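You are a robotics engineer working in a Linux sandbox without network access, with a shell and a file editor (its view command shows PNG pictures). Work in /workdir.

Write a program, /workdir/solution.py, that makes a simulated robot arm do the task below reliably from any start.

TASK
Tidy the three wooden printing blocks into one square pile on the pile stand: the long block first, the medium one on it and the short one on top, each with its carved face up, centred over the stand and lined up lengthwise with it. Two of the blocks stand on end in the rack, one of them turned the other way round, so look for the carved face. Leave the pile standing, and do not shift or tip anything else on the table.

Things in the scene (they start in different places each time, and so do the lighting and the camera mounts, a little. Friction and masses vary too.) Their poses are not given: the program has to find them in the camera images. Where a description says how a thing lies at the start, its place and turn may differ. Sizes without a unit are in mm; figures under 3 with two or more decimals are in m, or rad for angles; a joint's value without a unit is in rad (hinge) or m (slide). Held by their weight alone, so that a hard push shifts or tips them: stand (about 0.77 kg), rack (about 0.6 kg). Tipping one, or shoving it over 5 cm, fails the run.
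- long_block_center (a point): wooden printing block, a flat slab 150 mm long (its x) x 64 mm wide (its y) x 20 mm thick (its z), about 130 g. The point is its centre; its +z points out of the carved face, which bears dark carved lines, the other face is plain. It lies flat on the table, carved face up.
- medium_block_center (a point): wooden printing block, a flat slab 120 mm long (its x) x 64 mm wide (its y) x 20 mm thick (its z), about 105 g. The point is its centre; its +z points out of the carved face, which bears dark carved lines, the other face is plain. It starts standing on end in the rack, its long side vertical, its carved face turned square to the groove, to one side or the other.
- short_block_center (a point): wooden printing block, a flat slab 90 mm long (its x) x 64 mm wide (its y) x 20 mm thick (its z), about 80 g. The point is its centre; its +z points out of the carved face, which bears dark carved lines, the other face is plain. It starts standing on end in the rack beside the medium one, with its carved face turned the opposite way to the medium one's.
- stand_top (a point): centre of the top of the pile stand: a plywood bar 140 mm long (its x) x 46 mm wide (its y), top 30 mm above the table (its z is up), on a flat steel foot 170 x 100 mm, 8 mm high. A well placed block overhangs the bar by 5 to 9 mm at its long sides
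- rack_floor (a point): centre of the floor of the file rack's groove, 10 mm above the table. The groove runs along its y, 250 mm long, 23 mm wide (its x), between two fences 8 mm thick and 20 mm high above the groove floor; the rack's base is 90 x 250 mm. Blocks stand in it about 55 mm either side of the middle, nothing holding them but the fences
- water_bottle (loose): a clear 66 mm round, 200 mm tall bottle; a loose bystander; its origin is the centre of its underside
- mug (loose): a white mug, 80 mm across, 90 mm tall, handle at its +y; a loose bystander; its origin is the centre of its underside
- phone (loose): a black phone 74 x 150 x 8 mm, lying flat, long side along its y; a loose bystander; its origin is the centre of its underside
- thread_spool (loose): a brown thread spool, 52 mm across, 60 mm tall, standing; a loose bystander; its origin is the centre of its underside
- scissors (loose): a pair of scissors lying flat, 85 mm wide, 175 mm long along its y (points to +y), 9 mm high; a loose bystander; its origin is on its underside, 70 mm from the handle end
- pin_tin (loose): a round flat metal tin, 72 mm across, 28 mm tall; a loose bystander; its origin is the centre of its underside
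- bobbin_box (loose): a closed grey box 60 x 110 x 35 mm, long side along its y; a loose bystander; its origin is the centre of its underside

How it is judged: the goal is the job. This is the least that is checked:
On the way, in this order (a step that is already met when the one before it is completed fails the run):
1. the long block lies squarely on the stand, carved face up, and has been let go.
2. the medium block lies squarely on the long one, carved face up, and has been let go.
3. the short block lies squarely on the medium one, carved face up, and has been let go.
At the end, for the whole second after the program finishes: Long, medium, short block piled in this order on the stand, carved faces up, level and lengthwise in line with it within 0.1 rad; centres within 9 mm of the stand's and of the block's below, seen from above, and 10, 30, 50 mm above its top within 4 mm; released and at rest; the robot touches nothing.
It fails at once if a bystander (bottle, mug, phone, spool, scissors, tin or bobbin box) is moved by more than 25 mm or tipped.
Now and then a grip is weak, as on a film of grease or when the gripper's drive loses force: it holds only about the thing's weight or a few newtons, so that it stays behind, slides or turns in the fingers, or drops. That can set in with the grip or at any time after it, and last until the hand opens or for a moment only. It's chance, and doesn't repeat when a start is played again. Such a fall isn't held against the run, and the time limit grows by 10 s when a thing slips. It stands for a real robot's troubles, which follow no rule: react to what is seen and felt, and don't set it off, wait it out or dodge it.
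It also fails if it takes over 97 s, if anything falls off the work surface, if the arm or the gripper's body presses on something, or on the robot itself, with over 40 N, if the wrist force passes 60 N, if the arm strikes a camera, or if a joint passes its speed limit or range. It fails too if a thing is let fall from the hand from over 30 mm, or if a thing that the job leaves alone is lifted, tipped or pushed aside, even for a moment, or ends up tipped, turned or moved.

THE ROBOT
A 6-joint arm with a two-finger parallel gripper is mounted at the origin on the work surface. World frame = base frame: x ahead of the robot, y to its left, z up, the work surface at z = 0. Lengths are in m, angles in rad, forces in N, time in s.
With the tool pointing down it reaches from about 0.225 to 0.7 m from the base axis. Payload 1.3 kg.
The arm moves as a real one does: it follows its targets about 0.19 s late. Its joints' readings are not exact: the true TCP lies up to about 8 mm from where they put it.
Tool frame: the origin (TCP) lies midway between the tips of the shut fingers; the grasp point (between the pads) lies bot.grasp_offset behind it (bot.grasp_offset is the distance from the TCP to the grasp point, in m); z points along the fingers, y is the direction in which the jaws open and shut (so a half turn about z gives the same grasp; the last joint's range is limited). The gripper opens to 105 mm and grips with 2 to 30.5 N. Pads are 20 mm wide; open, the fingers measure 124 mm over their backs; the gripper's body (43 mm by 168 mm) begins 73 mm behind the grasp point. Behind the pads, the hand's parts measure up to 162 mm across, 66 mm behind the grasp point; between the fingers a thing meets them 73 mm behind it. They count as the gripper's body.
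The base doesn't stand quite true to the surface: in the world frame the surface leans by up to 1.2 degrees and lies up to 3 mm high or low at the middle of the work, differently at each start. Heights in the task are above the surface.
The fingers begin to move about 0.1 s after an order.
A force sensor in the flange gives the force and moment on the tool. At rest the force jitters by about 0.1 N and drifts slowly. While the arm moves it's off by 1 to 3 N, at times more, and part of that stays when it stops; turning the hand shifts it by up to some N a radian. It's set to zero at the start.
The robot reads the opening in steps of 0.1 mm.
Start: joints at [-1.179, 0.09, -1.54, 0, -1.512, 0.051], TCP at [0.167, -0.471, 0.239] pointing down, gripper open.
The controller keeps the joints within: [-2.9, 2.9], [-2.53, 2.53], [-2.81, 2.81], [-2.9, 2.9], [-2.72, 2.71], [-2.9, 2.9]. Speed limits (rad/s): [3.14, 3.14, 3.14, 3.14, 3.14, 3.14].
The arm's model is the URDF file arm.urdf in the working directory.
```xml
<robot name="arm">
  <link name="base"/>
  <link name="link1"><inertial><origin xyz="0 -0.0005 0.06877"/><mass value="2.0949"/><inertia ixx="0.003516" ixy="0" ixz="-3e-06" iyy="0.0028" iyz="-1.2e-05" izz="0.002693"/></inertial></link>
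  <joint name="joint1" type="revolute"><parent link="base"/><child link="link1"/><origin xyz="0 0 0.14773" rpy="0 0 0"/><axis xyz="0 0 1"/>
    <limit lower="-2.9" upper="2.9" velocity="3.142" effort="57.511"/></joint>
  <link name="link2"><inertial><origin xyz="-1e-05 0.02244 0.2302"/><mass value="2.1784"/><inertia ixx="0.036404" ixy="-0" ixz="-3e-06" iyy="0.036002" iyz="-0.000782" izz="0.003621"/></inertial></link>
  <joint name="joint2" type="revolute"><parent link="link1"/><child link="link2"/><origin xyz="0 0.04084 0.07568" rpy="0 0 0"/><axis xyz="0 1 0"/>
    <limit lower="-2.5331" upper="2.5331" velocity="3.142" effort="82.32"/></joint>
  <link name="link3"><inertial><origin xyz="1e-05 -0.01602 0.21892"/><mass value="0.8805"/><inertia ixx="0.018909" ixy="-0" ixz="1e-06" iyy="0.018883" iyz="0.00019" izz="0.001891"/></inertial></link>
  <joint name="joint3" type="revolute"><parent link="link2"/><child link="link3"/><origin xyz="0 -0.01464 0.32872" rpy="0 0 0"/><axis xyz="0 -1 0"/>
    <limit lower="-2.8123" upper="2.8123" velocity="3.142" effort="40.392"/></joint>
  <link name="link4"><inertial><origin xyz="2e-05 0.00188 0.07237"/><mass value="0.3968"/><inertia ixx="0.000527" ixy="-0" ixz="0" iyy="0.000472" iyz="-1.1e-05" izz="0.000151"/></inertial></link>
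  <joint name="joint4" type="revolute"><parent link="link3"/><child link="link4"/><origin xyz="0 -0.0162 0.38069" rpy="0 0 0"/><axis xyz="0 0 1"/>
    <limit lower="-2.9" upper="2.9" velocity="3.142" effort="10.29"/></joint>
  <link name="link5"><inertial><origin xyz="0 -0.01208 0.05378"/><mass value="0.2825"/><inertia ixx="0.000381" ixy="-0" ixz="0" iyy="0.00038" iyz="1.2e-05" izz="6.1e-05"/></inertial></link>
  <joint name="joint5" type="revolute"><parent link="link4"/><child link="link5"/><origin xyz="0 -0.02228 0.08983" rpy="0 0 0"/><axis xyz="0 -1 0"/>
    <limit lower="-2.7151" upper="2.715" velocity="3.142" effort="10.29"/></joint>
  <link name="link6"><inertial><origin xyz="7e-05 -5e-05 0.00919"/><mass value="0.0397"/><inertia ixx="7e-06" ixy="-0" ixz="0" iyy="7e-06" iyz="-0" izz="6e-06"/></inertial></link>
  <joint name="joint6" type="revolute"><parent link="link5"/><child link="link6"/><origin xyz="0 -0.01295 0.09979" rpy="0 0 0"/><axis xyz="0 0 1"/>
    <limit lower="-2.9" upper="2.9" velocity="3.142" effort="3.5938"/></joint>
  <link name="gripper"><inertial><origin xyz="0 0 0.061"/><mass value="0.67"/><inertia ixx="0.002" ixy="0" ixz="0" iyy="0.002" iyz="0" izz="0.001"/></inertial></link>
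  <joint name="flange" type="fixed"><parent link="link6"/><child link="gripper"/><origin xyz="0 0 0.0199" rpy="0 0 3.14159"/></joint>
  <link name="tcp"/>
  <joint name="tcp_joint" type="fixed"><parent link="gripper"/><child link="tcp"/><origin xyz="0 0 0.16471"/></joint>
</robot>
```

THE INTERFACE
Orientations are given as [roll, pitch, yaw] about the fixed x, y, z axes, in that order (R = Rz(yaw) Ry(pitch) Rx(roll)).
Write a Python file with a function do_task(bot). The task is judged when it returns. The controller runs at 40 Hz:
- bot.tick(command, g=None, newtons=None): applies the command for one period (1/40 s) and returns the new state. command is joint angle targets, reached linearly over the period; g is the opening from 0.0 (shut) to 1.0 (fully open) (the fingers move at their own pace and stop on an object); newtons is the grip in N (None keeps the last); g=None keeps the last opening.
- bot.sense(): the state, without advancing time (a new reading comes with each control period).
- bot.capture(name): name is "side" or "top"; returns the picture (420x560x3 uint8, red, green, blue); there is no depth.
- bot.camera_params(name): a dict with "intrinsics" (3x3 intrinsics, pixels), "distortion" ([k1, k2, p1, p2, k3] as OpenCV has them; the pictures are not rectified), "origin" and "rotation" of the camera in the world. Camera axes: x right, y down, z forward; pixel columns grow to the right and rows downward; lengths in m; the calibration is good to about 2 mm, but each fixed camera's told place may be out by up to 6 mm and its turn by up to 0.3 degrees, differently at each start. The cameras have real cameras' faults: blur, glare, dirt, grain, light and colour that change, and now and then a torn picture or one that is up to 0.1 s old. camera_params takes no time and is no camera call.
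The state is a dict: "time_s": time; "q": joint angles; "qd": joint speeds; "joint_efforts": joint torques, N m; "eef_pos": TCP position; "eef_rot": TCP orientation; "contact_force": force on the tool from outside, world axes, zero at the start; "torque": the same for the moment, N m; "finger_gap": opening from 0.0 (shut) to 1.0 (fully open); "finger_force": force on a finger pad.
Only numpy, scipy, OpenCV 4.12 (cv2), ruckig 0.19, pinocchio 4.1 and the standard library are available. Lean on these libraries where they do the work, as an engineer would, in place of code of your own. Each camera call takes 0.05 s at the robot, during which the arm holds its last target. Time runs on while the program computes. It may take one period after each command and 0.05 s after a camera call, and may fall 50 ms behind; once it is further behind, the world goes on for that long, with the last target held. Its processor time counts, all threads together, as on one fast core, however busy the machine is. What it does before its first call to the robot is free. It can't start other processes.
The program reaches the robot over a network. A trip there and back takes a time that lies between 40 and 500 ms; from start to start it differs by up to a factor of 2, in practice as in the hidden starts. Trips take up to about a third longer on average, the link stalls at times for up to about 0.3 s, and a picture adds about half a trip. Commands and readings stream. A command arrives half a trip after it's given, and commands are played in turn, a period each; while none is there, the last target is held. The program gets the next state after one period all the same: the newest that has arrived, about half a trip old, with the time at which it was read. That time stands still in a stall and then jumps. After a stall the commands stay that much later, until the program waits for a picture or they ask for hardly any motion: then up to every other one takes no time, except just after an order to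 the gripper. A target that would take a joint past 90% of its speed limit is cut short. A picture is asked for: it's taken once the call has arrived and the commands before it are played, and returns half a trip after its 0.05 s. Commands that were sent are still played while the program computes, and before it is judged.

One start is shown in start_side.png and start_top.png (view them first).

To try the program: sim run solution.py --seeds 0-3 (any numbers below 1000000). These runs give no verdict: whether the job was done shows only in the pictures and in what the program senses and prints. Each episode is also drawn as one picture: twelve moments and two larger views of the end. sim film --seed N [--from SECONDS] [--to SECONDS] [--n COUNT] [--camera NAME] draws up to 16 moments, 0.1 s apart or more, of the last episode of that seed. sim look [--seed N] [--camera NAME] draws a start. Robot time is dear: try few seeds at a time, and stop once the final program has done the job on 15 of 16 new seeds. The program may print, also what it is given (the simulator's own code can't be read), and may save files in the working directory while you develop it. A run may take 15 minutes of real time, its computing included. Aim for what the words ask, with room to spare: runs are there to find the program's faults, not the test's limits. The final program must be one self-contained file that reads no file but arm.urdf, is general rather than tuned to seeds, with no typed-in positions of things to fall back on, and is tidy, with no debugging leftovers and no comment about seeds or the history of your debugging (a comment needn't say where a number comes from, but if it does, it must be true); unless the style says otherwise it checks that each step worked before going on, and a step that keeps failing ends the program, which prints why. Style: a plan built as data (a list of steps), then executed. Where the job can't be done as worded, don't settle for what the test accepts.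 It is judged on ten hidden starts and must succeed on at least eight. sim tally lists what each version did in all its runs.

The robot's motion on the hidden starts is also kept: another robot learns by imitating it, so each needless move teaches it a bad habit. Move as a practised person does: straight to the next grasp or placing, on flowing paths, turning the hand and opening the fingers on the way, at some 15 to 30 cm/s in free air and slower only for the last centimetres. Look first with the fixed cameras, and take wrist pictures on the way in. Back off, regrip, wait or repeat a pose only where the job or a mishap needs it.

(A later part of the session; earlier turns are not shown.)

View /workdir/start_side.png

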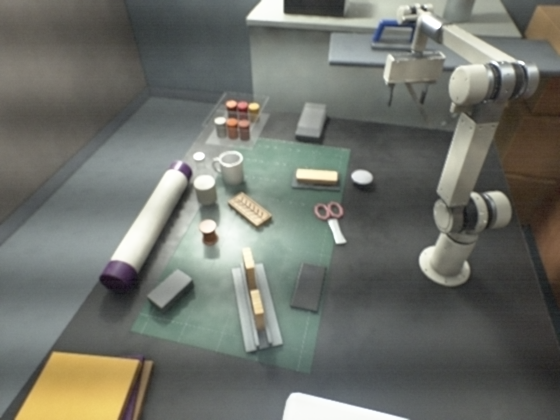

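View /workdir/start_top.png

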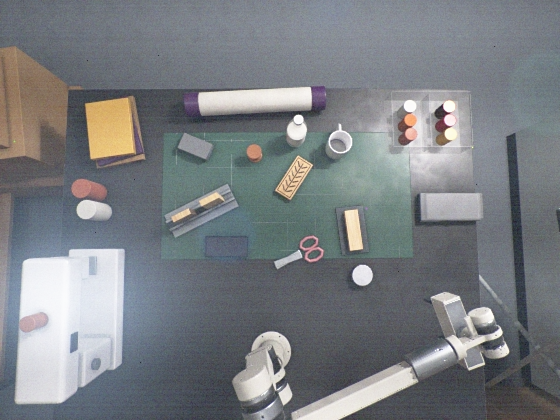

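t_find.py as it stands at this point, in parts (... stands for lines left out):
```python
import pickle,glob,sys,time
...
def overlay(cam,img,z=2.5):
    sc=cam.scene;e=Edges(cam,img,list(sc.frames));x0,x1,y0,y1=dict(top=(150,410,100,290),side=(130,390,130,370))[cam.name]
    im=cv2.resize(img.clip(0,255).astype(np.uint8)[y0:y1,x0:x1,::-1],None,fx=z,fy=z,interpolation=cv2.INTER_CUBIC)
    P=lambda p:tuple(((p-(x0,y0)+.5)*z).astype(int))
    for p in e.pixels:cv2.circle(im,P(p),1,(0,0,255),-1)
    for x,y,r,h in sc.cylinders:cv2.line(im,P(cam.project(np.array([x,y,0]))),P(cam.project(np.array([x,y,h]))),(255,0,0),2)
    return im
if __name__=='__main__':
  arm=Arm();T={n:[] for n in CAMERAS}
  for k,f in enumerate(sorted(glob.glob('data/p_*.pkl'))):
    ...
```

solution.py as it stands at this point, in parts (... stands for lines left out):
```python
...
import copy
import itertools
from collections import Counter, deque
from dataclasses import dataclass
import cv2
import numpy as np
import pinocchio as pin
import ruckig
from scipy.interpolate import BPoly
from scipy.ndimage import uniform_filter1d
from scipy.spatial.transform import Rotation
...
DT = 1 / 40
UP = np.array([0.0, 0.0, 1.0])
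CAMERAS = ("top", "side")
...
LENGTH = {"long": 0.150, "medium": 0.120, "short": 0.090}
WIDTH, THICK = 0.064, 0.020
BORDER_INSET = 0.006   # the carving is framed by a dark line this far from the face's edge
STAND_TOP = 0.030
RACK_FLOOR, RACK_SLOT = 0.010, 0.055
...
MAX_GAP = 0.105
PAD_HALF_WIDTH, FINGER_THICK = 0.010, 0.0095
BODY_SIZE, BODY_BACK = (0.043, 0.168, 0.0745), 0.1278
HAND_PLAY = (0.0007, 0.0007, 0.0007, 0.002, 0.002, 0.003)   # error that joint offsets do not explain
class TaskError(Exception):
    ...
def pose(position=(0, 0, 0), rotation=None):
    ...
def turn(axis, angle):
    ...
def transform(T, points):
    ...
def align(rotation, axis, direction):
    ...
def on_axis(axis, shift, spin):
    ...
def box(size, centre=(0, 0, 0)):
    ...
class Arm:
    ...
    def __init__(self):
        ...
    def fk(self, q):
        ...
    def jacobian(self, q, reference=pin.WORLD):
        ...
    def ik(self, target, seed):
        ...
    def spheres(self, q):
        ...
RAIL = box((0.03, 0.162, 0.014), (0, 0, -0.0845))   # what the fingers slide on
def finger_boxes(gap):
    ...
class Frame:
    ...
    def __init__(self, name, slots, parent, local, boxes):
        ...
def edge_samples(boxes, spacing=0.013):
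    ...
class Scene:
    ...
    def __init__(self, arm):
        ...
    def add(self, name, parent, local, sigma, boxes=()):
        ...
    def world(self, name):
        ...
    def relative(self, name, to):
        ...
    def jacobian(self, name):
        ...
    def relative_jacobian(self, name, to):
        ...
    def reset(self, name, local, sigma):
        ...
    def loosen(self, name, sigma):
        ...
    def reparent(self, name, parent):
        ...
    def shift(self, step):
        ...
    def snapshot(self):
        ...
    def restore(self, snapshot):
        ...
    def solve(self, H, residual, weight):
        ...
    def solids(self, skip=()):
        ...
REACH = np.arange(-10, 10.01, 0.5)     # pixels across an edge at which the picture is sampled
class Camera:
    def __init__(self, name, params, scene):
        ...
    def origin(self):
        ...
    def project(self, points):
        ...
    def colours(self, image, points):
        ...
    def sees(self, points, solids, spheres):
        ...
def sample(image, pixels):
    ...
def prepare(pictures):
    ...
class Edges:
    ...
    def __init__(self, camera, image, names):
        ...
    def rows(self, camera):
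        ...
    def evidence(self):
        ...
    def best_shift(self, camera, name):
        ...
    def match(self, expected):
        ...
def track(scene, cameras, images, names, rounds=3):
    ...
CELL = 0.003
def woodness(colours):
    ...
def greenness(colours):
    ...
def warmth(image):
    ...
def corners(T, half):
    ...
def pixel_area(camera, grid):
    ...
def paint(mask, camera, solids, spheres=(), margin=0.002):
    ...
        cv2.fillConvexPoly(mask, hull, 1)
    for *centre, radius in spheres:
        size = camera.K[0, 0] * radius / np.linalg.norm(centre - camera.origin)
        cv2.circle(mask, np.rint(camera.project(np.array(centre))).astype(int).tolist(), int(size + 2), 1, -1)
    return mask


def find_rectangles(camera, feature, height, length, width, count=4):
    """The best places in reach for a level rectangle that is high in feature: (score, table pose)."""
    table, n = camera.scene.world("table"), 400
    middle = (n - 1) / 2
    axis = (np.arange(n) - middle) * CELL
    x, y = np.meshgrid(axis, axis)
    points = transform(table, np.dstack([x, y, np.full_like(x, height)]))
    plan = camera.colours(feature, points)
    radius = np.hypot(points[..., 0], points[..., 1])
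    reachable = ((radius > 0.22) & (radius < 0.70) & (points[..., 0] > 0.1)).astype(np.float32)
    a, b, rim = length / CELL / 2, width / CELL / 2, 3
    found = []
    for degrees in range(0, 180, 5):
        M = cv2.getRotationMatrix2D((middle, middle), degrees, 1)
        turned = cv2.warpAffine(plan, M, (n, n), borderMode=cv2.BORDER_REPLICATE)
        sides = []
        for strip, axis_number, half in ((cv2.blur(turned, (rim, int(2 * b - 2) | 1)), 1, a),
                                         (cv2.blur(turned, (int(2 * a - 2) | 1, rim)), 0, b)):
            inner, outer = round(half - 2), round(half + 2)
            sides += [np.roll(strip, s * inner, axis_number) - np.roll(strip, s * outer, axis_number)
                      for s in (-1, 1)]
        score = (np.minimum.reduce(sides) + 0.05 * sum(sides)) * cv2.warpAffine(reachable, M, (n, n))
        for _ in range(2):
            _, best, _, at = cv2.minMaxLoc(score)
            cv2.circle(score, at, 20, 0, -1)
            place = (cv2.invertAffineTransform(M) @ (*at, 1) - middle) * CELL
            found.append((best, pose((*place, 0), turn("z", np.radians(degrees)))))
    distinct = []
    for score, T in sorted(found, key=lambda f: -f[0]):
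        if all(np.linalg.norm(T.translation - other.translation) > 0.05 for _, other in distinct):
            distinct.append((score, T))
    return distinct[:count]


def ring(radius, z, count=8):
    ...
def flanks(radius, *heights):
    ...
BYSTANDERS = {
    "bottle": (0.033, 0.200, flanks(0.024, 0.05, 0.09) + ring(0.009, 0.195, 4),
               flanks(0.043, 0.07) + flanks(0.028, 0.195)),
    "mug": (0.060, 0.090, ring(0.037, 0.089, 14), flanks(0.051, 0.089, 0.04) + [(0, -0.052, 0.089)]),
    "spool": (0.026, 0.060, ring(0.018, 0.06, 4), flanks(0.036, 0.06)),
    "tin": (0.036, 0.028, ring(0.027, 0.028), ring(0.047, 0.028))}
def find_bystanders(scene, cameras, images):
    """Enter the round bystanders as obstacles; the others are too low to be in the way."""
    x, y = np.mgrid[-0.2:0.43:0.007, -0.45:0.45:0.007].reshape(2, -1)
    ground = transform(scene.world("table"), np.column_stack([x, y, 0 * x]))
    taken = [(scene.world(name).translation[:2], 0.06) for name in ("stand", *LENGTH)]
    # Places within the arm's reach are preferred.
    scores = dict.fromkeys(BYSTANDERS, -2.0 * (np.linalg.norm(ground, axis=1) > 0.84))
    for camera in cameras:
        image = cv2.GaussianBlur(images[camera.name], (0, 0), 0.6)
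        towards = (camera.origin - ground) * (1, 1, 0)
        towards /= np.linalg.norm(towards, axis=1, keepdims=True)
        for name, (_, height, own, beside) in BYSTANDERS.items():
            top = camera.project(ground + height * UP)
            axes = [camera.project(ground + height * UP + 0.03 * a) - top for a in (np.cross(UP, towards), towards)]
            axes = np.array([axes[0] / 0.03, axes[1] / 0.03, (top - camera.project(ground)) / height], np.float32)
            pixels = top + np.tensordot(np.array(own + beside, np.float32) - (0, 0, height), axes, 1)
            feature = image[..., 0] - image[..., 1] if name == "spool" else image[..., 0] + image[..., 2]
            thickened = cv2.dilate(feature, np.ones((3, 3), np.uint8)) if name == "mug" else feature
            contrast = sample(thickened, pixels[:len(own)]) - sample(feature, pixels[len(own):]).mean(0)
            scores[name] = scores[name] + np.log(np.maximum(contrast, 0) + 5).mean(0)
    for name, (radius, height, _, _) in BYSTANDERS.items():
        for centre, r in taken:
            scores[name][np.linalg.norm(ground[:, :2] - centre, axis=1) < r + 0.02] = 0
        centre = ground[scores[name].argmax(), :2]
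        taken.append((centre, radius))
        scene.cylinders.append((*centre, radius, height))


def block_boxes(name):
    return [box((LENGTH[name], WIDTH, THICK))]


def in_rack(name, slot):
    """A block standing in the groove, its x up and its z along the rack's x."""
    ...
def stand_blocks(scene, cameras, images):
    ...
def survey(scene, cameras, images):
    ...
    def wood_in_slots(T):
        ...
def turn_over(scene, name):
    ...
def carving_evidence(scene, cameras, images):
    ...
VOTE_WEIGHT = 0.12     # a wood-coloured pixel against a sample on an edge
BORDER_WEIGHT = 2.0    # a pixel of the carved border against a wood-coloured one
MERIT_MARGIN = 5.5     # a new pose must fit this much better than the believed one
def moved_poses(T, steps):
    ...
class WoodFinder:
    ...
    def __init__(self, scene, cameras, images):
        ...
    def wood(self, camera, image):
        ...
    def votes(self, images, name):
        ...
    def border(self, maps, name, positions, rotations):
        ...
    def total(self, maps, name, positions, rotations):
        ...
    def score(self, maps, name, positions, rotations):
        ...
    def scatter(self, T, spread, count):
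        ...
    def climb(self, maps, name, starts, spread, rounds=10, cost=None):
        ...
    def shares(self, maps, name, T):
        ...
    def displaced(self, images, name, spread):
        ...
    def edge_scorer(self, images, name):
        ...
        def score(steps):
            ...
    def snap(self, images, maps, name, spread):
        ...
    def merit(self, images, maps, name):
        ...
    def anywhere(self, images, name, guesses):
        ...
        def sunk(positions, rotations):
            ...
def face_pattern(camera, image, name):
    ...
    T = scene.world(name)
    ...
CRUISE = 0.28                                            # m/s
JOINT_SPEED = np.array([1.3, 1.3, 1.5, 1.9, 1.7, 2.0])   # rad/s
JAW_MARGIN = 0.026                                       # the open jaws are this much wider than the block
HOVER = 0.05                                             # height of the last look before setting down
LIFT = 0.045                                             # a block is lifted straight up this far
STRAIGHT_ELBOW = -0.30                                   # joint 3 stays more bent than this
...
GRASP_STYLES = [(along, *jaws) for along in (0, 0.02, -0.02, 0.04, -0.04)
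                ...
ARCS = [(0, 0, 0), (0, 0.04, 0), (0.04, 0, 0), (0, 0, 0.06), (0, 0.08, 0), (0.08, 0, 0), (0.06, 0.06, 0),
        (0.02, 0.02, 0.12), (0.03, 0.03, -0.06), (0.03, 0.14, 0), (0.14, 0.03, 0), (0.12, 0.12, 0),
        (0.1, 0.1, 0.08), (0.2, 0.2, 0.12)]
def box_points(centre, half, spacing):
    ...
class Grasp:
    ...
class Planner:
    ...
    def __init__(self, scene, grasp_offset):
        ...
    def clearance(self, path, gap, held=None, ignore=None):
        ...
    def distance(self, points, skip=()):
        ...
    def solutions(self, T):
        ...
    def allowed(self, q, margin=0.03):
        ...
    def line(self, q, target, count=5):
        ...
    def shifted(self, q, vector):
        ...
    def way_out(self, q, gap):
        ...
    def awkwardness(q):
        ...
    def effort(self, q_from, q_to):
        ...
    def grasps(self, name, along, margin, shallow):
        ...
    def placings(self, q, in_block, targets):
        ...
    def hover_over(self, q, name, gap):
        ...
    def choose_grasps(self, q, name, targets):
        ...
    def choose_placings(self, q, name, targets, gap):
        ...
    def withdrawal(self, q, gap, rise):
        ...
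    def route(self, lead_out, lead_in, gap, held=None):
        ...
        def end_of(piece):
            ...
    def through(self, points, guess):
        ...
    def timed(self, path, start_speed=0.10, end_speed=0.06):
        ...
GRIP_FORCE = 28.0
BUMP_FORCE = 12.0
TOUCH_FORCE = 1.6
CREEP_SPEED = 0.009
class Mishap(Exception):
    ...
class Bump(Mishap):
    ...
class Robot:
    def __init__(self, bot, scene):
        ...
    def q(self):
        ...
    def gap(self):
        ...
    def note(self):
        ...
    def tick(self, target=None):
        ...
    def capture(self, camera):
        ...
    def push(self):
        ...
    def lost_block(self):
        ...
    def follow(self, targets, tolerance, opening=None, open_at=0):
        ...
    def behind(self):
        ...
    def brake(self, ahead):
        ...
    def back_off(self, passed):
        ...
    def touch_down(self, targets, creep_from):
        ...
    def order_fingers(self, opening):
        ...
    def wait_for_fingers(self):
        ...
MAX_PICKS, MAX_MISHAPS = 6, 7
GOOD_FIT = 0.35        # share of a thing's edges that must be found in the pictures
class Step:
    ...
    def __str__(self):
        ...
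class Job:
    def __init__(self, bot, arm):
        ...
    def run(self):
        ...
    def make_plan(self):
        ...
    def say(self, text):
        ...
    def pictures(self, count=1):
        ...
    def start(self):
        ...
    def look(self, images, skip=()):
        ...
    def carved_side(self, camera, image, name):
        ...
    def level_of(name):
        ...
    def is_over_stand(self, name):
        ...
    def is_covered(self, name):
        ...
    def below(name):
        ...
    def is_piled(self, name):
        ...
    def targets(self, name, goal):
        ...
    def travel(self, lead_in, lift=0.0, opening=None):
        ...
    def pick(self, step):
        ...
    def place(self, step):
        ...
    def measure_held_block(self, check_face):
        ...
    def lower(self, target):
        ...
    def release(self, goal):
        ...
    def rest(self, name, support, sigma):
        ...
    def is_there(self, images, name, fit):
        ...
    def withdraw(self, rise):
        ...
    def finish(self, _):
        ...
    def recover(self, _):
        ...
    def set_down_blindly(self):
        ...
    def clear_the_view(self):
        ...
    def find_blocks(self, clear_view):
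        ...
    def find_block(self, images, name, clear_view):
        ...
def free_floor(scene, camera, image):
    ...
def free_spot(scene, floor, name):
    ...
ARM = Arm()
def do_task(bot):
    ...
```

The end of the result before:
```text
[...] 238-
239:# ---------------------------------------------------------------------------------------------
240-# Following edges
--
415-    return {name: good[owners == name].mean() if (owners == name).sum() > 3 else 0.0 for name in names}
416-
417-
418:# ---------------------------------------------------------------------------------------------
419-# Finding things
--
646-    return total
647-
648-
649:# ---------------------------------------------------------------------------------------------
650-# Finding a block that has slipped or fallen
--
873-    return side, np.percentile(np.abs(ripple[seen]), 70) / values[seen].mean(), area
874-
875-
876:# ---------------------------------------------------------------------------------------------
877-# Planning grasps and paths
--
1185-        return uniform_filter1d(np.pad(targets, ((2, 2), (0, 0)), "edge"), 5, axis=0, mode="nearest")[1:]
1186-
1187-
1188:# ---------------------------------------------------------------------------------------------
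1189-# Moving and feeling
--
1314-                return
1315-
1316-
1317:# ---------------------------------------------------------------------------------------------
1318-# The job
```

```bash
cd /workdir; sed -i 's/\bseed\b/guess/g; s/next to guess that/next to the guess that/' solution.py; grep -n "guess" solution.py | head -8
cat > hook.py <<'E'

_pictures=Job.pictures
def pictures(self,count=1):
    shots=[[self.robot.capture(name) for name in CAMERAS] for _ in range(count)]
    keep("look",self,shots)
    return {name: prepare(series) for name, series in zip(CAMERAS, zip(*shots))}
Job.pictures=pictures
E
cat solution.py src/z_dev.py hook.py f1.py > dev.py; sim run dev.py --seeds 3,40,41 2>&1 | tee -a all.log
```

```text
99:    def ik(self, target, guess):
100:        """The joint angles next to the guess that reach target, or None."""
101:        q = guess.copy()
825:    def anywhere(self, images, name, guesses):
826:        """Search the table for a loose block; guesses are (support, pose, spread) of likely places.
841:        for support, T, spread in guesses:
964:            guess = np.array([azimuth, lean, -bend, q4, -sign * np.arccos(np.clip(R[2, 2], -1, 1)),
966:            q = self.arm.ik(T, guess)
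seed 3: ran (33.14 s, 2.07 s of it while the program computed)
  peaks (forces smoothed over 0.04 s; joint_speed as a share of its limit): {'wrist_N': 5.49, 'joint_speed': 0.64}
  printed:
    [  1.0 s] pick the long block (pile)
    [  4.3 s] place the long block (pile)
    [  8.8 s] pick the medium block (pile)
    [ 11.8 s] place the medium block (pile)
    [ 17.3 s] pick the short block (pile)
    [ 20.4 s] place the short block (pile)
    INJECT drop short 47 [0.555 0.14  0.13 ] [0.82 0.53 0.22]
    [ 22.6 s] the block has left the fingers
    [ 22.6 s] recover
    [ 23.0 s] pick the short block (pile)
    [ 25.3 s] place the short block (pile)
    [ 30.0 s] finish
    [ 31.6 s] the pile is complete, centred within 2.3 mm and in line within 0.004 rad
    /workdir/runs/r_220383663.pkl
seed 40: ran (34.23 s, 2.11 s of it while the program computed)
  peaks (forces smoothed over 0.04 s; joint_speed as a share of its limit): {'wrist_N': 4.71, 'joint_speed': 0.53}
  printed:
    [  0.8 s] pick the long block (pile)
    [  4.8 s] place the long block (pile)
    [  8.9 s] pick the medium block (pile)
    [ 12.5 s] place the medium block (pile)
    [ 17.8 s] pick the short block (pile)
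    [ 21.7 s] place the short block (pile)
    INJECT drop short 52 [0.494 0.135 0.123] [ 0.77 -0.62  0.15]
    [ 24.0 s] the block has left the fingers
    [ 24.0 s] recover
    [ 24.3 s] pick the short block (pile)
    [ 26.5 s] place the short block (pile)
    [ 31.2 s] finish
    [ 32.7 s] the pile is complete, centred within 3.2 mm and in line within 0.026 rad
    /workdir/runs/r_220390341.pkl
seed 41: ran (32.23 s, 2.78 s of it while the program computed)
  peaks (forces smoothed over 0.04 s; joint_speed as a share of its limit): {'wrist_N': 21.34, 'joint_speed': 0.54}
  printed:
    [  1.1 s] pick the long block (pile)
    [  4.4 s] place the long block (pile)
    [  9.4 s] pick the medium block (pile)
    [ 12.7 s] place the medium block (pile)
    INJECT drop medium 37 [0.571 0.192 0.165] [0.99 0.04 0.14]
    [ 14.8 s] the block has left the fingers
    [ 14.8 s] recover
    [ 18.2 s] pick the medium block (pile)
    [ 22.2 s] the hand ran into something
    [ 22.2 s] recover
    [ 22.6 s] pick the medium block (pile)
    [ 24.3 s] the hand ran into something
    [ 24.3 s] recover
    [ 24.6 s] pick the medium block (pile)
    [ 26.3 s] the hand ran into something
    [ 26.3 s] recover
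    [ 26.7 s] pick the medium block (pile)
    [ 28.3 s] the hand ran into something
    [ 28.3 s] recover
    [ 28.7 s] pick the medium block (pile)
    [ 30.3 s] the hand ran into something
    [ 30.3 s] recover
    [ 30.7 s] pick the medium block (pile)
    [ 30.7 s] stopped: the medium block is still not in place after 6 picks
    /workdir/runs/r_220389978.pkl
seed 3 drawn, picture: /workdir/pics/film_66_3.png
seed 40 drawn, picture: /workdir/pics/film_66_40.png
seed 41 drawn, picture: /workdir/pics/film_66_41.png
3 run
```

View /workdir/pics/film_66_41.png

```bash
cd /workdir; cat v2.py an2.py; export OMP_NUM_THREADS=1; python v2.py 220389978 14 25
```

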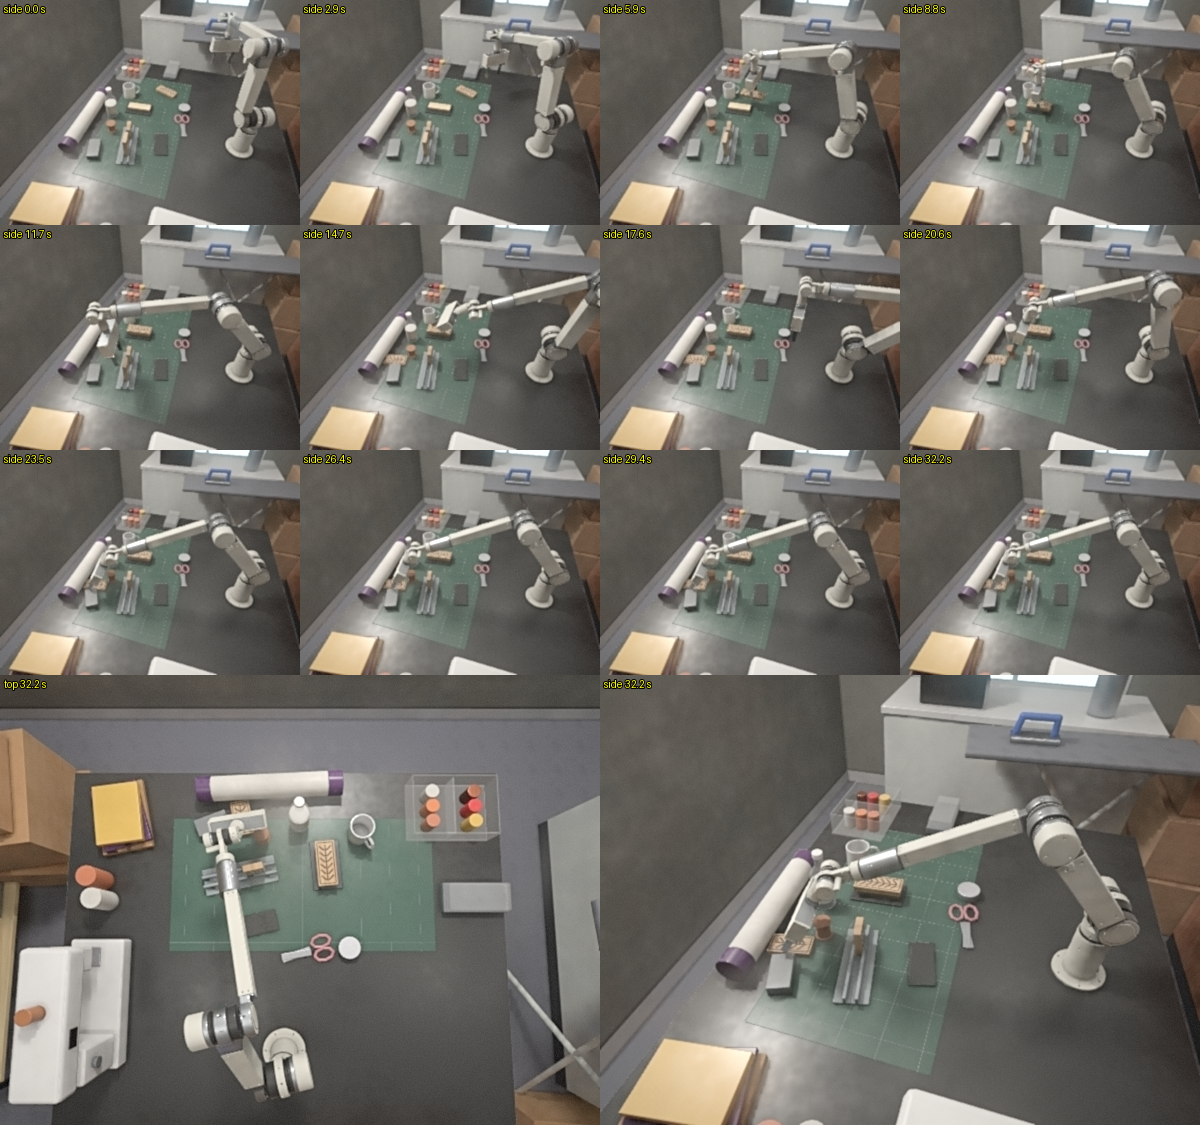

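```text
from view import *
d,sc,cams,F=load(glob.glob('runs/*%s*'%sys.argv[1])[0]);t=[];half=int(sys.argv[4]) if len(sys.argv)>4 else 40
for k in d['kept'][1:]:
    if float(sys.argv[2])<k['t']<float(sys.argv[3]):
        restore(sc,k);ims=imgs(k)
        for c in cams:
            im=crop(c,ims[c.name],160//half,half);cv2.putText(im,'%.1f'%k['t'],(3,14),0,.5,(0,255,255));t.append(im)
cv2.imwrite('pics/v%s.png'%sys.argv[1][-3:],grid(t,6))
from view import *
d=pickle.load(open(glob.glob('runs/*%s*'%sys.argv[1])[0],'rb'));A=Arm()
for i,(c,g,s) in enumerate(d['log']):
    if float(sys.argv[2])<s['time_s']<float(sys.argv[3]) and i%2==0:print('%.2f'%s['time_s'],A.fk(c).translation*1e3,s['eef_pos']*1e3,(s['q']-c)*1e3,s['contact_force'].round(1),round(g,2),round(s['finger_gap']*105,1),round(s['finger_force'],1))
```

```bash
cd /workdir; export OMP_NUM_THREADS=1; ls pics/v978.png; python an2.py 220389978 21.0 24.4 | cut -c1-170; cat view.py
```

View /workdir/pics/v978.png

```text
pics/v978.png
21.01 [782.66 157.45  28.41] [749.46 146.32  85.7 ] [  -3.95 -158.97  -95.19    5.42  -83.97    6.54] [-0.7 -2.3 -0.4] 0.86 89.9 0.0
21.07 [784.26 157.71  22.32] [759.86 149.42  74.5 ] [  -3.07 -133.09  -73.77    4.89  -70.      3.89] [ 0.8 -1.2 -0.2] 0.86 89.9 0.0
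21.12 [785.54 157.93  17.49] [767.07 151.49  64.45] [  -2.58 -112.77  -58.45    4.6   -59.78    2.07] [ 0.9 -0.4  0. ] 0.86 89.9 0.0
21.17 [786.53 158.09  13.75] [772.66 153.04  54.58] [ -2.3  -93.76 -45.89   4.38 -50.32   0.88] [ 1.  -1.7 -0.2] 0.86 89.9 0.0
21.22 [787.21 158.21  11.13] [776.84 154.1   45.43] [ -2.22 -76.4  -35.8    4.07 -41.51   0.21] [ 1.6 -1.  -0.1] 0.86 89.9 0.0
21.27 [787.55 158.26   9.83] [780.41 155.03  38.22] [ -2.2  -60.61 -26.63   4.   -32.48   0.79] [-9.3 -1.3 15.4] 0.86 89.9 11.3
21.32 [784.18 157.56  20.99] [786.71 156.87  38.32] [ -2.12 -23.5   -0.28   3.17  -8.19   0.88] [-2.7 -0.9 12.1] 0.86 89.9 6.1
21.36 [776.67 155.99  43.45] [790.63 158.05  38.24] [-2.33 35.61 33.93  1.77 25.25  1.4 ] [-3.4 -1.1 16.1] 0.86 89.9 8.0
21.42 [772.6  155.13  54.48] [794.87 159.35  38.16] [-2.29 69.78 56.3   0.99 46.16  1.73] [-4.1 -1.  19.2] 0.86 89.9 9.5
21.46 [772.6  155.13  54.48] [796.73 159.95  38.14] [-2.15 73.61 60.78  0.93 49.26  1.75] [-3.6 -0.7 18.8] 0.86 90.1 9.5
21.52 [772.6  155.13  54.48] [795.95 159.71  38.48] [-2.11 71.51 58.82  0.56 47.7   2.02] [5.5 0.4 7.9] 0.86 89.9 4.2
21.57 [772.6  155.13  54.48] [789.72 158.    39.05] [-2.09 59.04 46.    0.19 33.94  1.61] [ 0.7 -0.9  1. ] 0.86 89.9 0.5
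21.62 [772.6  155.13  54.48] [783.18 156.25  40.84] [-2.12 43.16 30.15  0.18 22.    0.95] [ 0.3 -1.3 -0.7] 0.86 89.9 0.0
21.67 [772.6  155.13  54.48] [779.58 155.3   44.71] [-2.12 29.49 19.82  0.16 14.69  0.74] [-0.2 -1.4 -0.5] 0.86 89.9 0.0
21.72 [772.6  155.13  54.48] [777.67 154.79  48.66] [-2.11 19.2  13.78  0.17  9.69  0.57] [ 0.5 -1.6 -0.7] 0.86 89.9 0.0
21.77 [772.59 155.13  54.49] [776.41 154.49  51.41] [-2.05 12.3   9.91  0.16  6.25  0.45] [ 0.8 -1.8  0.4] 0.86 89.9 0.0
21.82 [772.59 155.13  54.49] [775.4  154.43  52.85] [-1.79  8.02  7.13  0.15  3.98  0.36] [ 0.7 -1.6 -0.5] 0.86 89.9 0.0
21.87 [772.59 155.13  54.49] [774.54 154.46  53.38] [-1.48  5.5   4.98  0.18  2.52  0.28] [ 0.5 -1.4 -0.4] 0.86 89.9 0.0
21.92 [772.59 155.13  54.49] [773.85 154.55  53.48] [-1.15  4.02  3.36  0.18  1.6   0.21] [ 0.7 -1.4 -0.7] 0.86 89.9 0.0
21.97 [772.59 155.13  54.49] [773.36 154.65  53.49] [-0.87  3.08  2.23  0.2   1.01  0.18] [ 0.7 -1.3 -0.4] 0.86 89.9 0.0
22.02 [772.59 155.13  54.49] [773.07 154.76  53.58] [-0.65  2.39  1.51  0.17  0.69  0.15] [ 1.  -1.2 -0.6] 0.86 89.9 0.0
22.07 [772.59 155.13  54.49] [772.88 154.88  53.69] [-0.44  1.86  1.06  0.18  0.43  0.1 ] [ 1.2 -1.3 -0.5] 0.86 89.9 0.0
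22.11 [772.59 155.13  54.49] [772.78 154.94  53.79] [-0.33  1.52  0.8   0.15  0.29  0.1 ] [ 1.2 -1.4 -0.3] 0.86 89.9 0.0
22.17 [772.59 155.13  54.49] [772.72 155.02  53.98] [-0.22  1.08  0.55  0.17  0.23  0.08] [ 1.  -1.4 -0.5] 0.86 89.9 0.0
22.22 [772.59 155.13  54.49] [772.68 155.08  54.12] [-0.13  0.79  0.42  0.18  0.16  0.06] [ 0.9 -1.1 -0.4] 0.86 89.9 0.0
22.83 [772.65 155.15  54.36] [772.58 155.17  54.48] [-0.01 -0.34 -0.21  0.25 -0.14 -0.07] [ 0.8 -2.  -0.5] 0.86 89.9 0.0
22.88 [773.21 155.34  53.3 ] [772.58 155.14  54.47] [-0.17 -3.29 -2.09  0.61 -1.27 -0.82] [ 0.6 -1.7 -0.5] 0.86 89.9 0.0
22.93 [774.89 155.91  49.96] [772.57 155.16  54.45] [ -0.51 -12.5   -8.05   1.6   -4.53  -2.75] [ 0.9 -1.8 -0.5] 0.86 89.9 0.0
22.98 [777.57 156.73  43.68] [772.59 155.16  54.49] [ -0.91 -28.75 -17.86   2.86 -10.4   -5.24] [ 1.  -1.6 -0.5] 0.86 89.9 0.0
23.03 [780.26 157.41  35.87] [772.58 155.14  54.46] [ -1.04 -47.02 -27.48   3.9  -18.46  -7.07] [ 0.9 -2.  -0.6] 0.86 89.9 0.0
23.08 [782.27 157.77  28.62] [772.58 155.15  54.49] [ -0.87 -62.55 -34.22   4.48 -26.87  -7.77] [ 0.8 -1.6 -0.4] 0.86 89.9 0.0
23.13 [783.88 158.03  22.5 ] [772.92 155.3   54.06] [ -0.5  -73.99 -38.62   4.33 -33.55  -8.29] [ 0.3 -2.   0.2] 0.86 89.9 0.0
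23.18 [785.17 158.24  17.64] [774.49 155.82  51.76] [ -0.05 -77.4  -38.66   3.87 -35.6   -7.26] [-0.1 -2.3  1.2] 0.86 89.9 0.0
23.23 [786.17 158.4   13.85] [776.67 156.47  47.17] [  0.29 -73.5  -35.17   3.38 -34.68  -5.79] [-0.3 -1.   1.1] 0.86 89.9 0.0
23.28 [786.86 158.51  11.2 ] [778.74 157.    40.87] [  0.47 -64.66 -30.28   2.82 -31.51  -4.6 ] [-0.  -0.8  0.8] 0.86 89.9 0.0
23.33 [787.21 158.57   9.86] [783.1  158.22  38.29] [  0.62 -54.84 -20.82   2.64 -23.92  -1.89] [-3.1 -1.1 14.6] 0.86 89.9 7.6
23.38 [780.91 157.15  31.16] [787.83 159.59  38.24] [ 0.85  2.69 14.39 -0.18  6.47  2.82] [-3.  -1.2 15.2] 0.86 89.9 8.0
23.43 [773.87 155.57  52.01] [791.72 160.81  38.08] [ 1.13 58.56 47.26 -2.87 36.38  7.82] [-4.4 -1.2 19.5] 0.86 89.9 9.9
23.48 [773.87 155.57  52.01] [794.82 161.8   38.02] [ 1.35 64.94 54.64 -3.06 41.67  8.64] [-4.9 -1.4 21.5] 0.86 89.9 11.0
23.53 [773.87 155.57  52.01] [795.51 162.05  38.05] [ 1.44 66.4  56.48 -3.1  42.6   8.67] [-3.3 -0.9 18. ] 0.86 89.9 9.1
23.57 [773.87 155.57  52.01] [793.84 161.45  38.43] [ 1.29 62.34 52.28 -3.24 39.56  8.62] [ 4.1 -0.2  8.2] 0.86 89.9 4.2
23.63 [773.87 155.57  52.01] [786.43 159.49  39.07] [ 1.34 47.13 35.99 -3.22 24.95  5.54] [ 1.3 -0.8  1.4] 0.86 89.9 0.6
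23.68 [773.87 155.57  52.01] [780.82 158.03  40.05] [ 1.37 34.21 22.11 -3.15 15.81  3.56] [ 0.3 -2.1 -0.1] 0.86 89.9 0.0
23.73 [773.87 155.57  52.01] [777.51 157.29  42.12] [ 1.39 23.98 13.01 -2.43 10.33  2.48] [ 0.3 -1.3 -0.4] 0.86 89.9 0.0
23.78 [773.87 155.57  52.01] [775.81 156.9   44.56] [ 1.35 16.47  7.83 -1.85  6.77  1.73] [ 0.4 -1.4  0.6] 0.86 89.9 0.0
23.83 [773.86 155.57  52.02] [774.98 156.76  46.75] [ 1.36 11.27  5.12 -1.37  4.43  1.21] [ 0.6 -1.5  0.4] 0.86 89.9 0.0
23.88 [773.86 155.57  52.02] [774.54 156.68  48.34] [ 1.35  7.8   3.51 -1.04  2.92  0.85] [ 0.4 -1.6 -0.4] 0.86 89.9 0.0
23.93 [773.86 155.57  52.02] [774.2  156.66  49.32] [ 1.38  5.56  2.41 -0.78  1.87  0.61] [ 0.5 -1.6 -0.5] 0.86 89.9 0.0
23.98 [773.86 155.57  52.02] [773.97 156.6   49.92] [ 1.36  4.11  1.63 -0.61  1.26  0.45] [ 0.5 -1.3 -0. ] 0.86 89.9 0.0
24.03 [773.86 155.57  52.02] [773.82 156.62  50.39] [ 1.39  3.07  1.13 -0.44  0.84  0.35] [ 0.6 -1.2 -0.5] 0.86 89.9 0.0
24.08 [773.86 155.57  52.02] [773.71 156.59  50.71] [ 1.37  2.31  0.74 -0.33  0.53  0.25] [ 0.3 -1.4 -0.3] 0.86 89.9 0.0
24.13 [773.86 155.57  52.02] [773.65 156.57  50.96] [ 1.34  1.76  0.46 -0.25  0.37  0.2 ] [ 0.6 -1.4 -0.6] 0.86 89.9 0.0
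24.18 [773.86 155.57  52.02] [773.64 156.59  51.2 ] [ 1.37  1.33  0.32 -0.22  0.29  0.15] [ 0.5 -1.5 -0.5] 0.86 89.9 0.0
24.23 [773.86 155.57  52.02] [773.65 156.59  51.44] [ 1.35  0.96  0.24 -0.18  0.21  0.12] [ 0.3 -1.3 -0.6] 0.86 89.9 0.0
import pickle,glob,sys
from t_find import *
exec(open('src/d_search.py').read())
def trace(*a):print(*a)
def load(f):
    d=pickle.load(open(f,'rb'));sc=Scene(Arm());cams=[Camera(n,d['cam'][n],sc) for n in CAMERAS];k=d['kept'][0];sc.q=k['state']['q']
    ims=imgs(k);survey(sc,cams,ims);return d,sc,cams,WoodFinder(sc,cams,ims)
def imgs(k):return {n:prepare(s) for n,s in zip(CAMERAS,zip(*k['shots']))}
def restore(sc,k):
    sc.q=k['state']['q'];sc.offset=k['offset'].copy();sc.cov=k['cov'].copy();sc.frames['hand'].plain_boxes=finger_boxes(k['state']['finger_gap']*MAX_GAP)
    for n,(p,T) in k['frames'].items():sc.frames[n].parent=p;sc.frames[n].local=pin.SE3(T)
def crop(cam,img,z=4,half=40,c=None,dots=True):
    e=Edges(cam,img,list(cam.scene.frames));c=cam.project(cam.scene.world('hand').translation if c is None else c).astype(int)
    im=cv2.copyMakeBorder(img.clip(0,255).astype(np.uint8),half,half,half,half,0)[c[1]:c[1]+2*half,c[0]:c[0]+2*half,::-1]
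    im=cv2.resize(im,None,fx=z,fy=z,interpolation=cv2.INTER_CUBIC)
    for p in e.pixels if dots else []:cv2.circle(im,tuple(((p-c+half+.5)*z).astype(int)),1,(0,0,255),-1)
    return im
def grid(t,n):
    t=t+[0*t[0]]*(-len(t)%n);return np.vstack([np.hstack(t[i:i+n]) for i in range(0,len(t),n)])
if __name__=='__main__':
    d,sc,cams,F=load(glob.glob('runs/*%s*'%sys.argv[1])[0]);t=[];half=int(sys.argv[2]) if len(sys.argv)>2 else 40
    for k in d['kept'][1:]:
        restore(sc,k);ims=imgs(k)
        for c in cams:
            im=crop(c,ims[c.name],160//half,half);cv2.putText(im,'%.1f'%k['t'],(3,14),0,.5,(0,255,255));t.append(im)
    cv2.imwrite('pics/v.png',grid(t,6))
```

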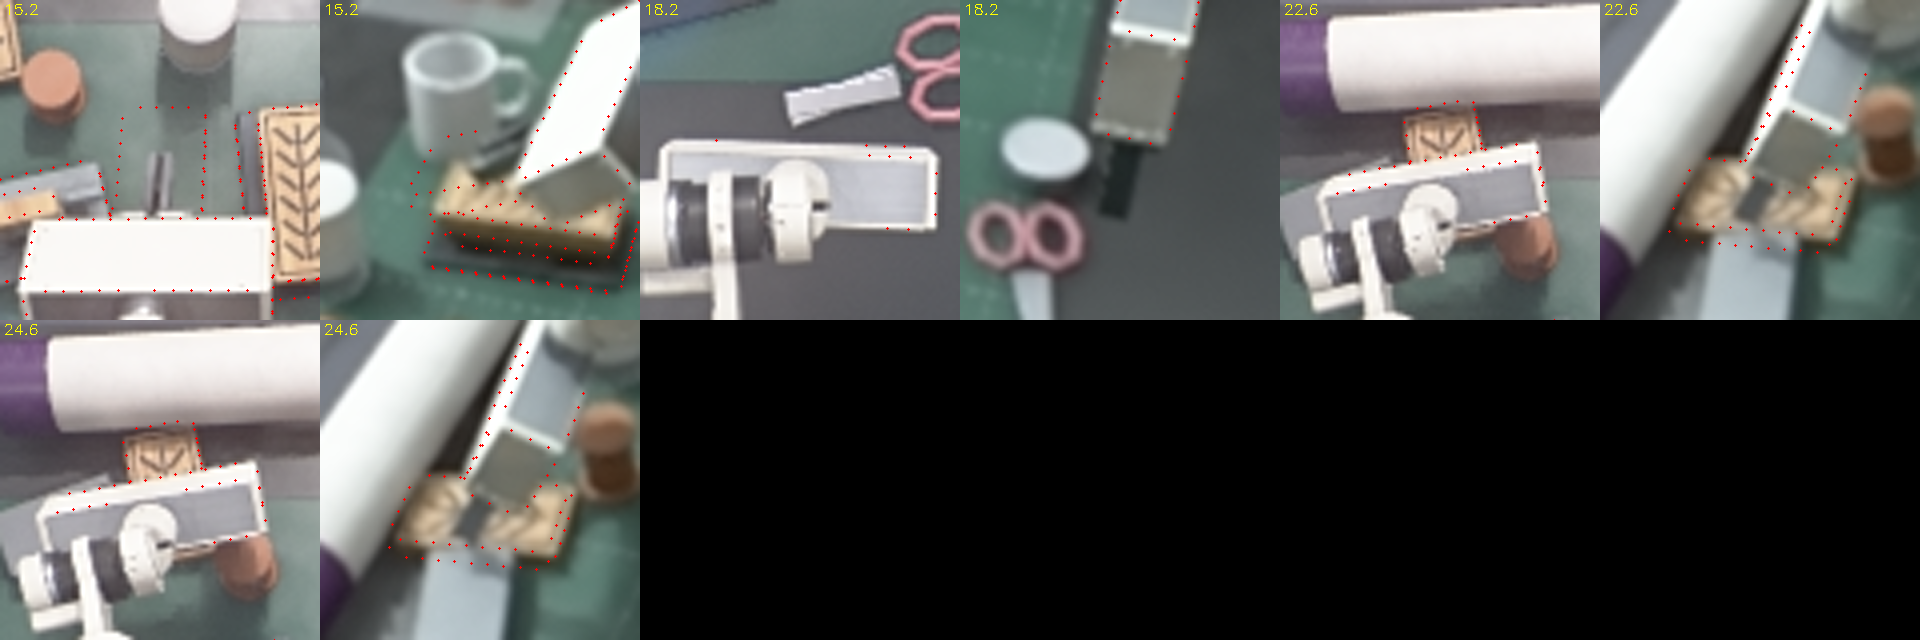

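```bash
cd /workdir; export OMP_NUM_THREADS=1; cat t_find.py | head -30
cat > t_box.py <<'E'
import pickle,glob,time
exec(open('solution.py').read())
d=pickle.load(open(glob.glob('runs/*220389978*')[0],'rb'))
for c,g,s in d['log']:
    if 21.2<s['time_s']<21.5: 
        T=ARM.fk(np.array(s['q']));print(round(s['time_s'],2),(T.rotation.T@s['contact_force']).round(1),(T.rotation.T@s['torque']).round(2),T.rotation[:,1].round(2))
p=pickle.load(open(sorted(glob.glob('data/p_*.pkl'))[0],'rb'));print(p.keys())
E
python t_box.py
```

```text
import pickle,glob,sys,time
src=''.join(open(f).read() for f in sorted(glob.glob('src/[abc]_*.py')));exec(src)
np.set_printoptions(precision=2,suppress=True,linewidth=170)
def overlay(cam,img,z=2.5):
    sc=cam.scene;e=Edges(cam,img,list(sc.frames));x0,x1,y0,y1=dict(top=(150,410,100,290),side=(130,390,130,370))[cam.name]
    im=cv2.resize(img.clip(0,255).astype(np.uint8)[y0:y1,x0:x1,::-1],None,fx=z,fy=z,interpolation=cv2.INTER_CUBIC)
    P=lambda p:tuple(((p-(x0,y0)+.5)*z).astype(int))
    for p in e.pixels:cv2.circle(im,P(p),1,(0,0,255),-1)
    for x,y,r,h in sc.cylinders:cv2.line(im,P(cam.project(np.array([x,y,0]))),P(cam.project(np.array([x,y,h]))),(255,0,0),2)
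    return im
if __name__=='__main__':
  arm=Arm();T={n:[] for n in CAMERAS}
  for k,f in enumerate(sorted(glob.glob('data/p_*.pkl'))):
    d=pickle.load(open(f,'rb'));sc=Scene(arm);cams=[Camera(n,d['cam'][n],sc) for n in CAMERAS];sc.q=d['s']['q']
    t=time.time();ims={n:prepare(d['img'][n][:3]) for n in CAMERAS};DBG.clear()
    fit=survey(sc,cams,ims);find_bystanders(sc,cams,ims);t=time.time()-t
    yaw=lambda n:np.degrees((np.arctan2(*sc.world(n).rotation[1::-1,0])+np.pi/2)%np.pi-np.pi/2).round()
    print(k,round(t,2),np.array(list(fit.values())),'stand',sc.world('stand').translation[:2],yaw('stand'),'rack',sc.world('rack').translation[:2],yaw('rack'),'slots',[sc.frames[n].local.translation[:2]*1e3 for n in('medium','short')],'med n',sc.world('medium').rotation[0,2].round(1))
    print('    ',[(a[0],np.array(a[1:])) for a in DBG],np.array(sc.cylinders)[:,:2].ravel(),pin.log3(sc.world('table').rotation)*57)
    for c in cams:T[c.name].append(overlay(c,ims[c.name]))
  for n in CAMERAS:
    for j in range(0,len(T[n])-11,12):cv2.imwrite(f'pics/f{j//12}_{n}.png',np.vstack([np.hstack(T[n][i:i+3]) for i in range(j,j+12,3)]))
21.22 [1.1 1.3 0.8] [-0.03 -0.24  0.01] [ 0.19 -0.98  0.  ]
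21.24 [0.7 1.7 0.5] [-0.06 -0.24 -0.01] [ 0.19 -0.98  0.  ]
21.27 [ -0.4  -0.5 -18. ] [1.34 0.19 0.36] [ 0.19 -0.98  0.  ]
21.29 [  4.7   0.2 -14.1] [0.8  0.47 0.22] [ 0.19 -0.98  0.  ]
21.32 [  3.8   0.4 -11.8] [0.65 0.33 0.17] [ 0.19 -0.98  0.  ]
21.34 [  5.1   1.  -14.2] [0.81 0.46 0.23] [ 0.19 -0.98  0.  ]
21.36 [  5.3   0.5 -15.6] [0.89 0.52 0.23] [ 0.19 -0.98  0.  ]
21.39 [  6.    0.1 -17.5] [1.03 0.63 0.27] [ 0.19 -0.98  0.  ]
21.42 [  6.6   0.2 -18.5] [1.08 0.7  0.3 ] [ 0.19 -0.98  0.  ]
21.44 [  6.8  -0.1 -18.5] [1.12 0.79 0.31] [ 0.19 -0.98  0.  ]
21.46 [  6.8   0.  -17.9] [1.09 0.8  0.31] [ 0.19 -0.98  0.  ]
21.49 [  6.9  -0.  -13.2] [0.85 0.81 0.3 ] [ 0.19 -0.98  0.  ]
dict_keys(['s', 'cam', 'img'])
```

```bash
cd /workdir; export OMP_NUM_THREADS=1; cp solution.py sol_v1.py
python - <<'E'
s=open('solution.py').read()
def sub(a,b):
    global s
    assert s.count(a)==1,(s.count(a),a)
    s=s.replace(a,b)
sub("def find_rectangles(camera, feature, height, length, width, count=4):","def find_rectangles(camera, feature, height, length, width, count=4, reach=0.70):")
sub("(radius > 0.22) & (radius < 0.70)","(radius > 0.22) & (radius < reach)")
sub('"""Enter the round bystanders as obstacles; the others are too low to be in the way."""','"""Enter the round bystanders as obstacles."""')
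sub('''def block_boxes(name):''','''def find_bobbin_box(scene, camera, image):
    """Enter the bobbin box as an obstacle. It is too low to matter unless a block falls next to it."""
    size = (0.110, 0.060, 0.035)
    taken = [scene.relative(name, "table").translation for name in ("stand", "rack")]
    grey = image[..., 2] - 0.5 * np.abs(image[..., 0] - image[..., 2])
    for _, T in find_rectangles(camera, grey, size[2], *size[:2], count=6, reach=0.9):
        if all(np.linalg.norm(T.translation - other) > 0.08 for other in taken):
            scene.add("bobbin box", "table", T, np.zeros(6)).plain_boxes = [box(np.add(size, 0.004), size[2] / 2 * UP)]
            return


def block_boxes(name):''')
open('solution.py','w').write(s)
E
cat > t_box.py <<'E'
import pickle,glob,time
exec(open('solution.py').read())
t=[]
D=[pickle.load(open(f,'rb')) for f in sorted(glob.glob('data/p_*.pkl'))]
for d in D:
    sc=Scene(ARM);cams=[Camera(n,d['cam'][n],sc) for n in CAMERAS];sc.q=d['s']['q']
    ims={n:prepare(d['img'][n][:3]) for n in CAMERAS};survey(sc,cams,ims)
    t0=time.time();find_bobbin_box(sc,cams[0],ims['top']);dt=time.time()-t0
    im=ims['top'].clip(0,255).astype(np.uint8)[...,::-1].copy()
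    for n,T,h in sc.solids():
        if n=='bobbin box':cv2.polylines(im,[cv2.convexHull(np.rint(cams[0].project(corners(T,h))).astype(np.int32))],True,(0,0,255))
    t.append(im[90:300,130:430])
print(dt)
cv2.imwrite('pics/box.png',np.vstack([np.hstack(t[i:i+6]) for i in range(0,36,6)]))
E
python t_box.py
```

View /workdir/pics/box.png

```text
0.30759763717651367
```

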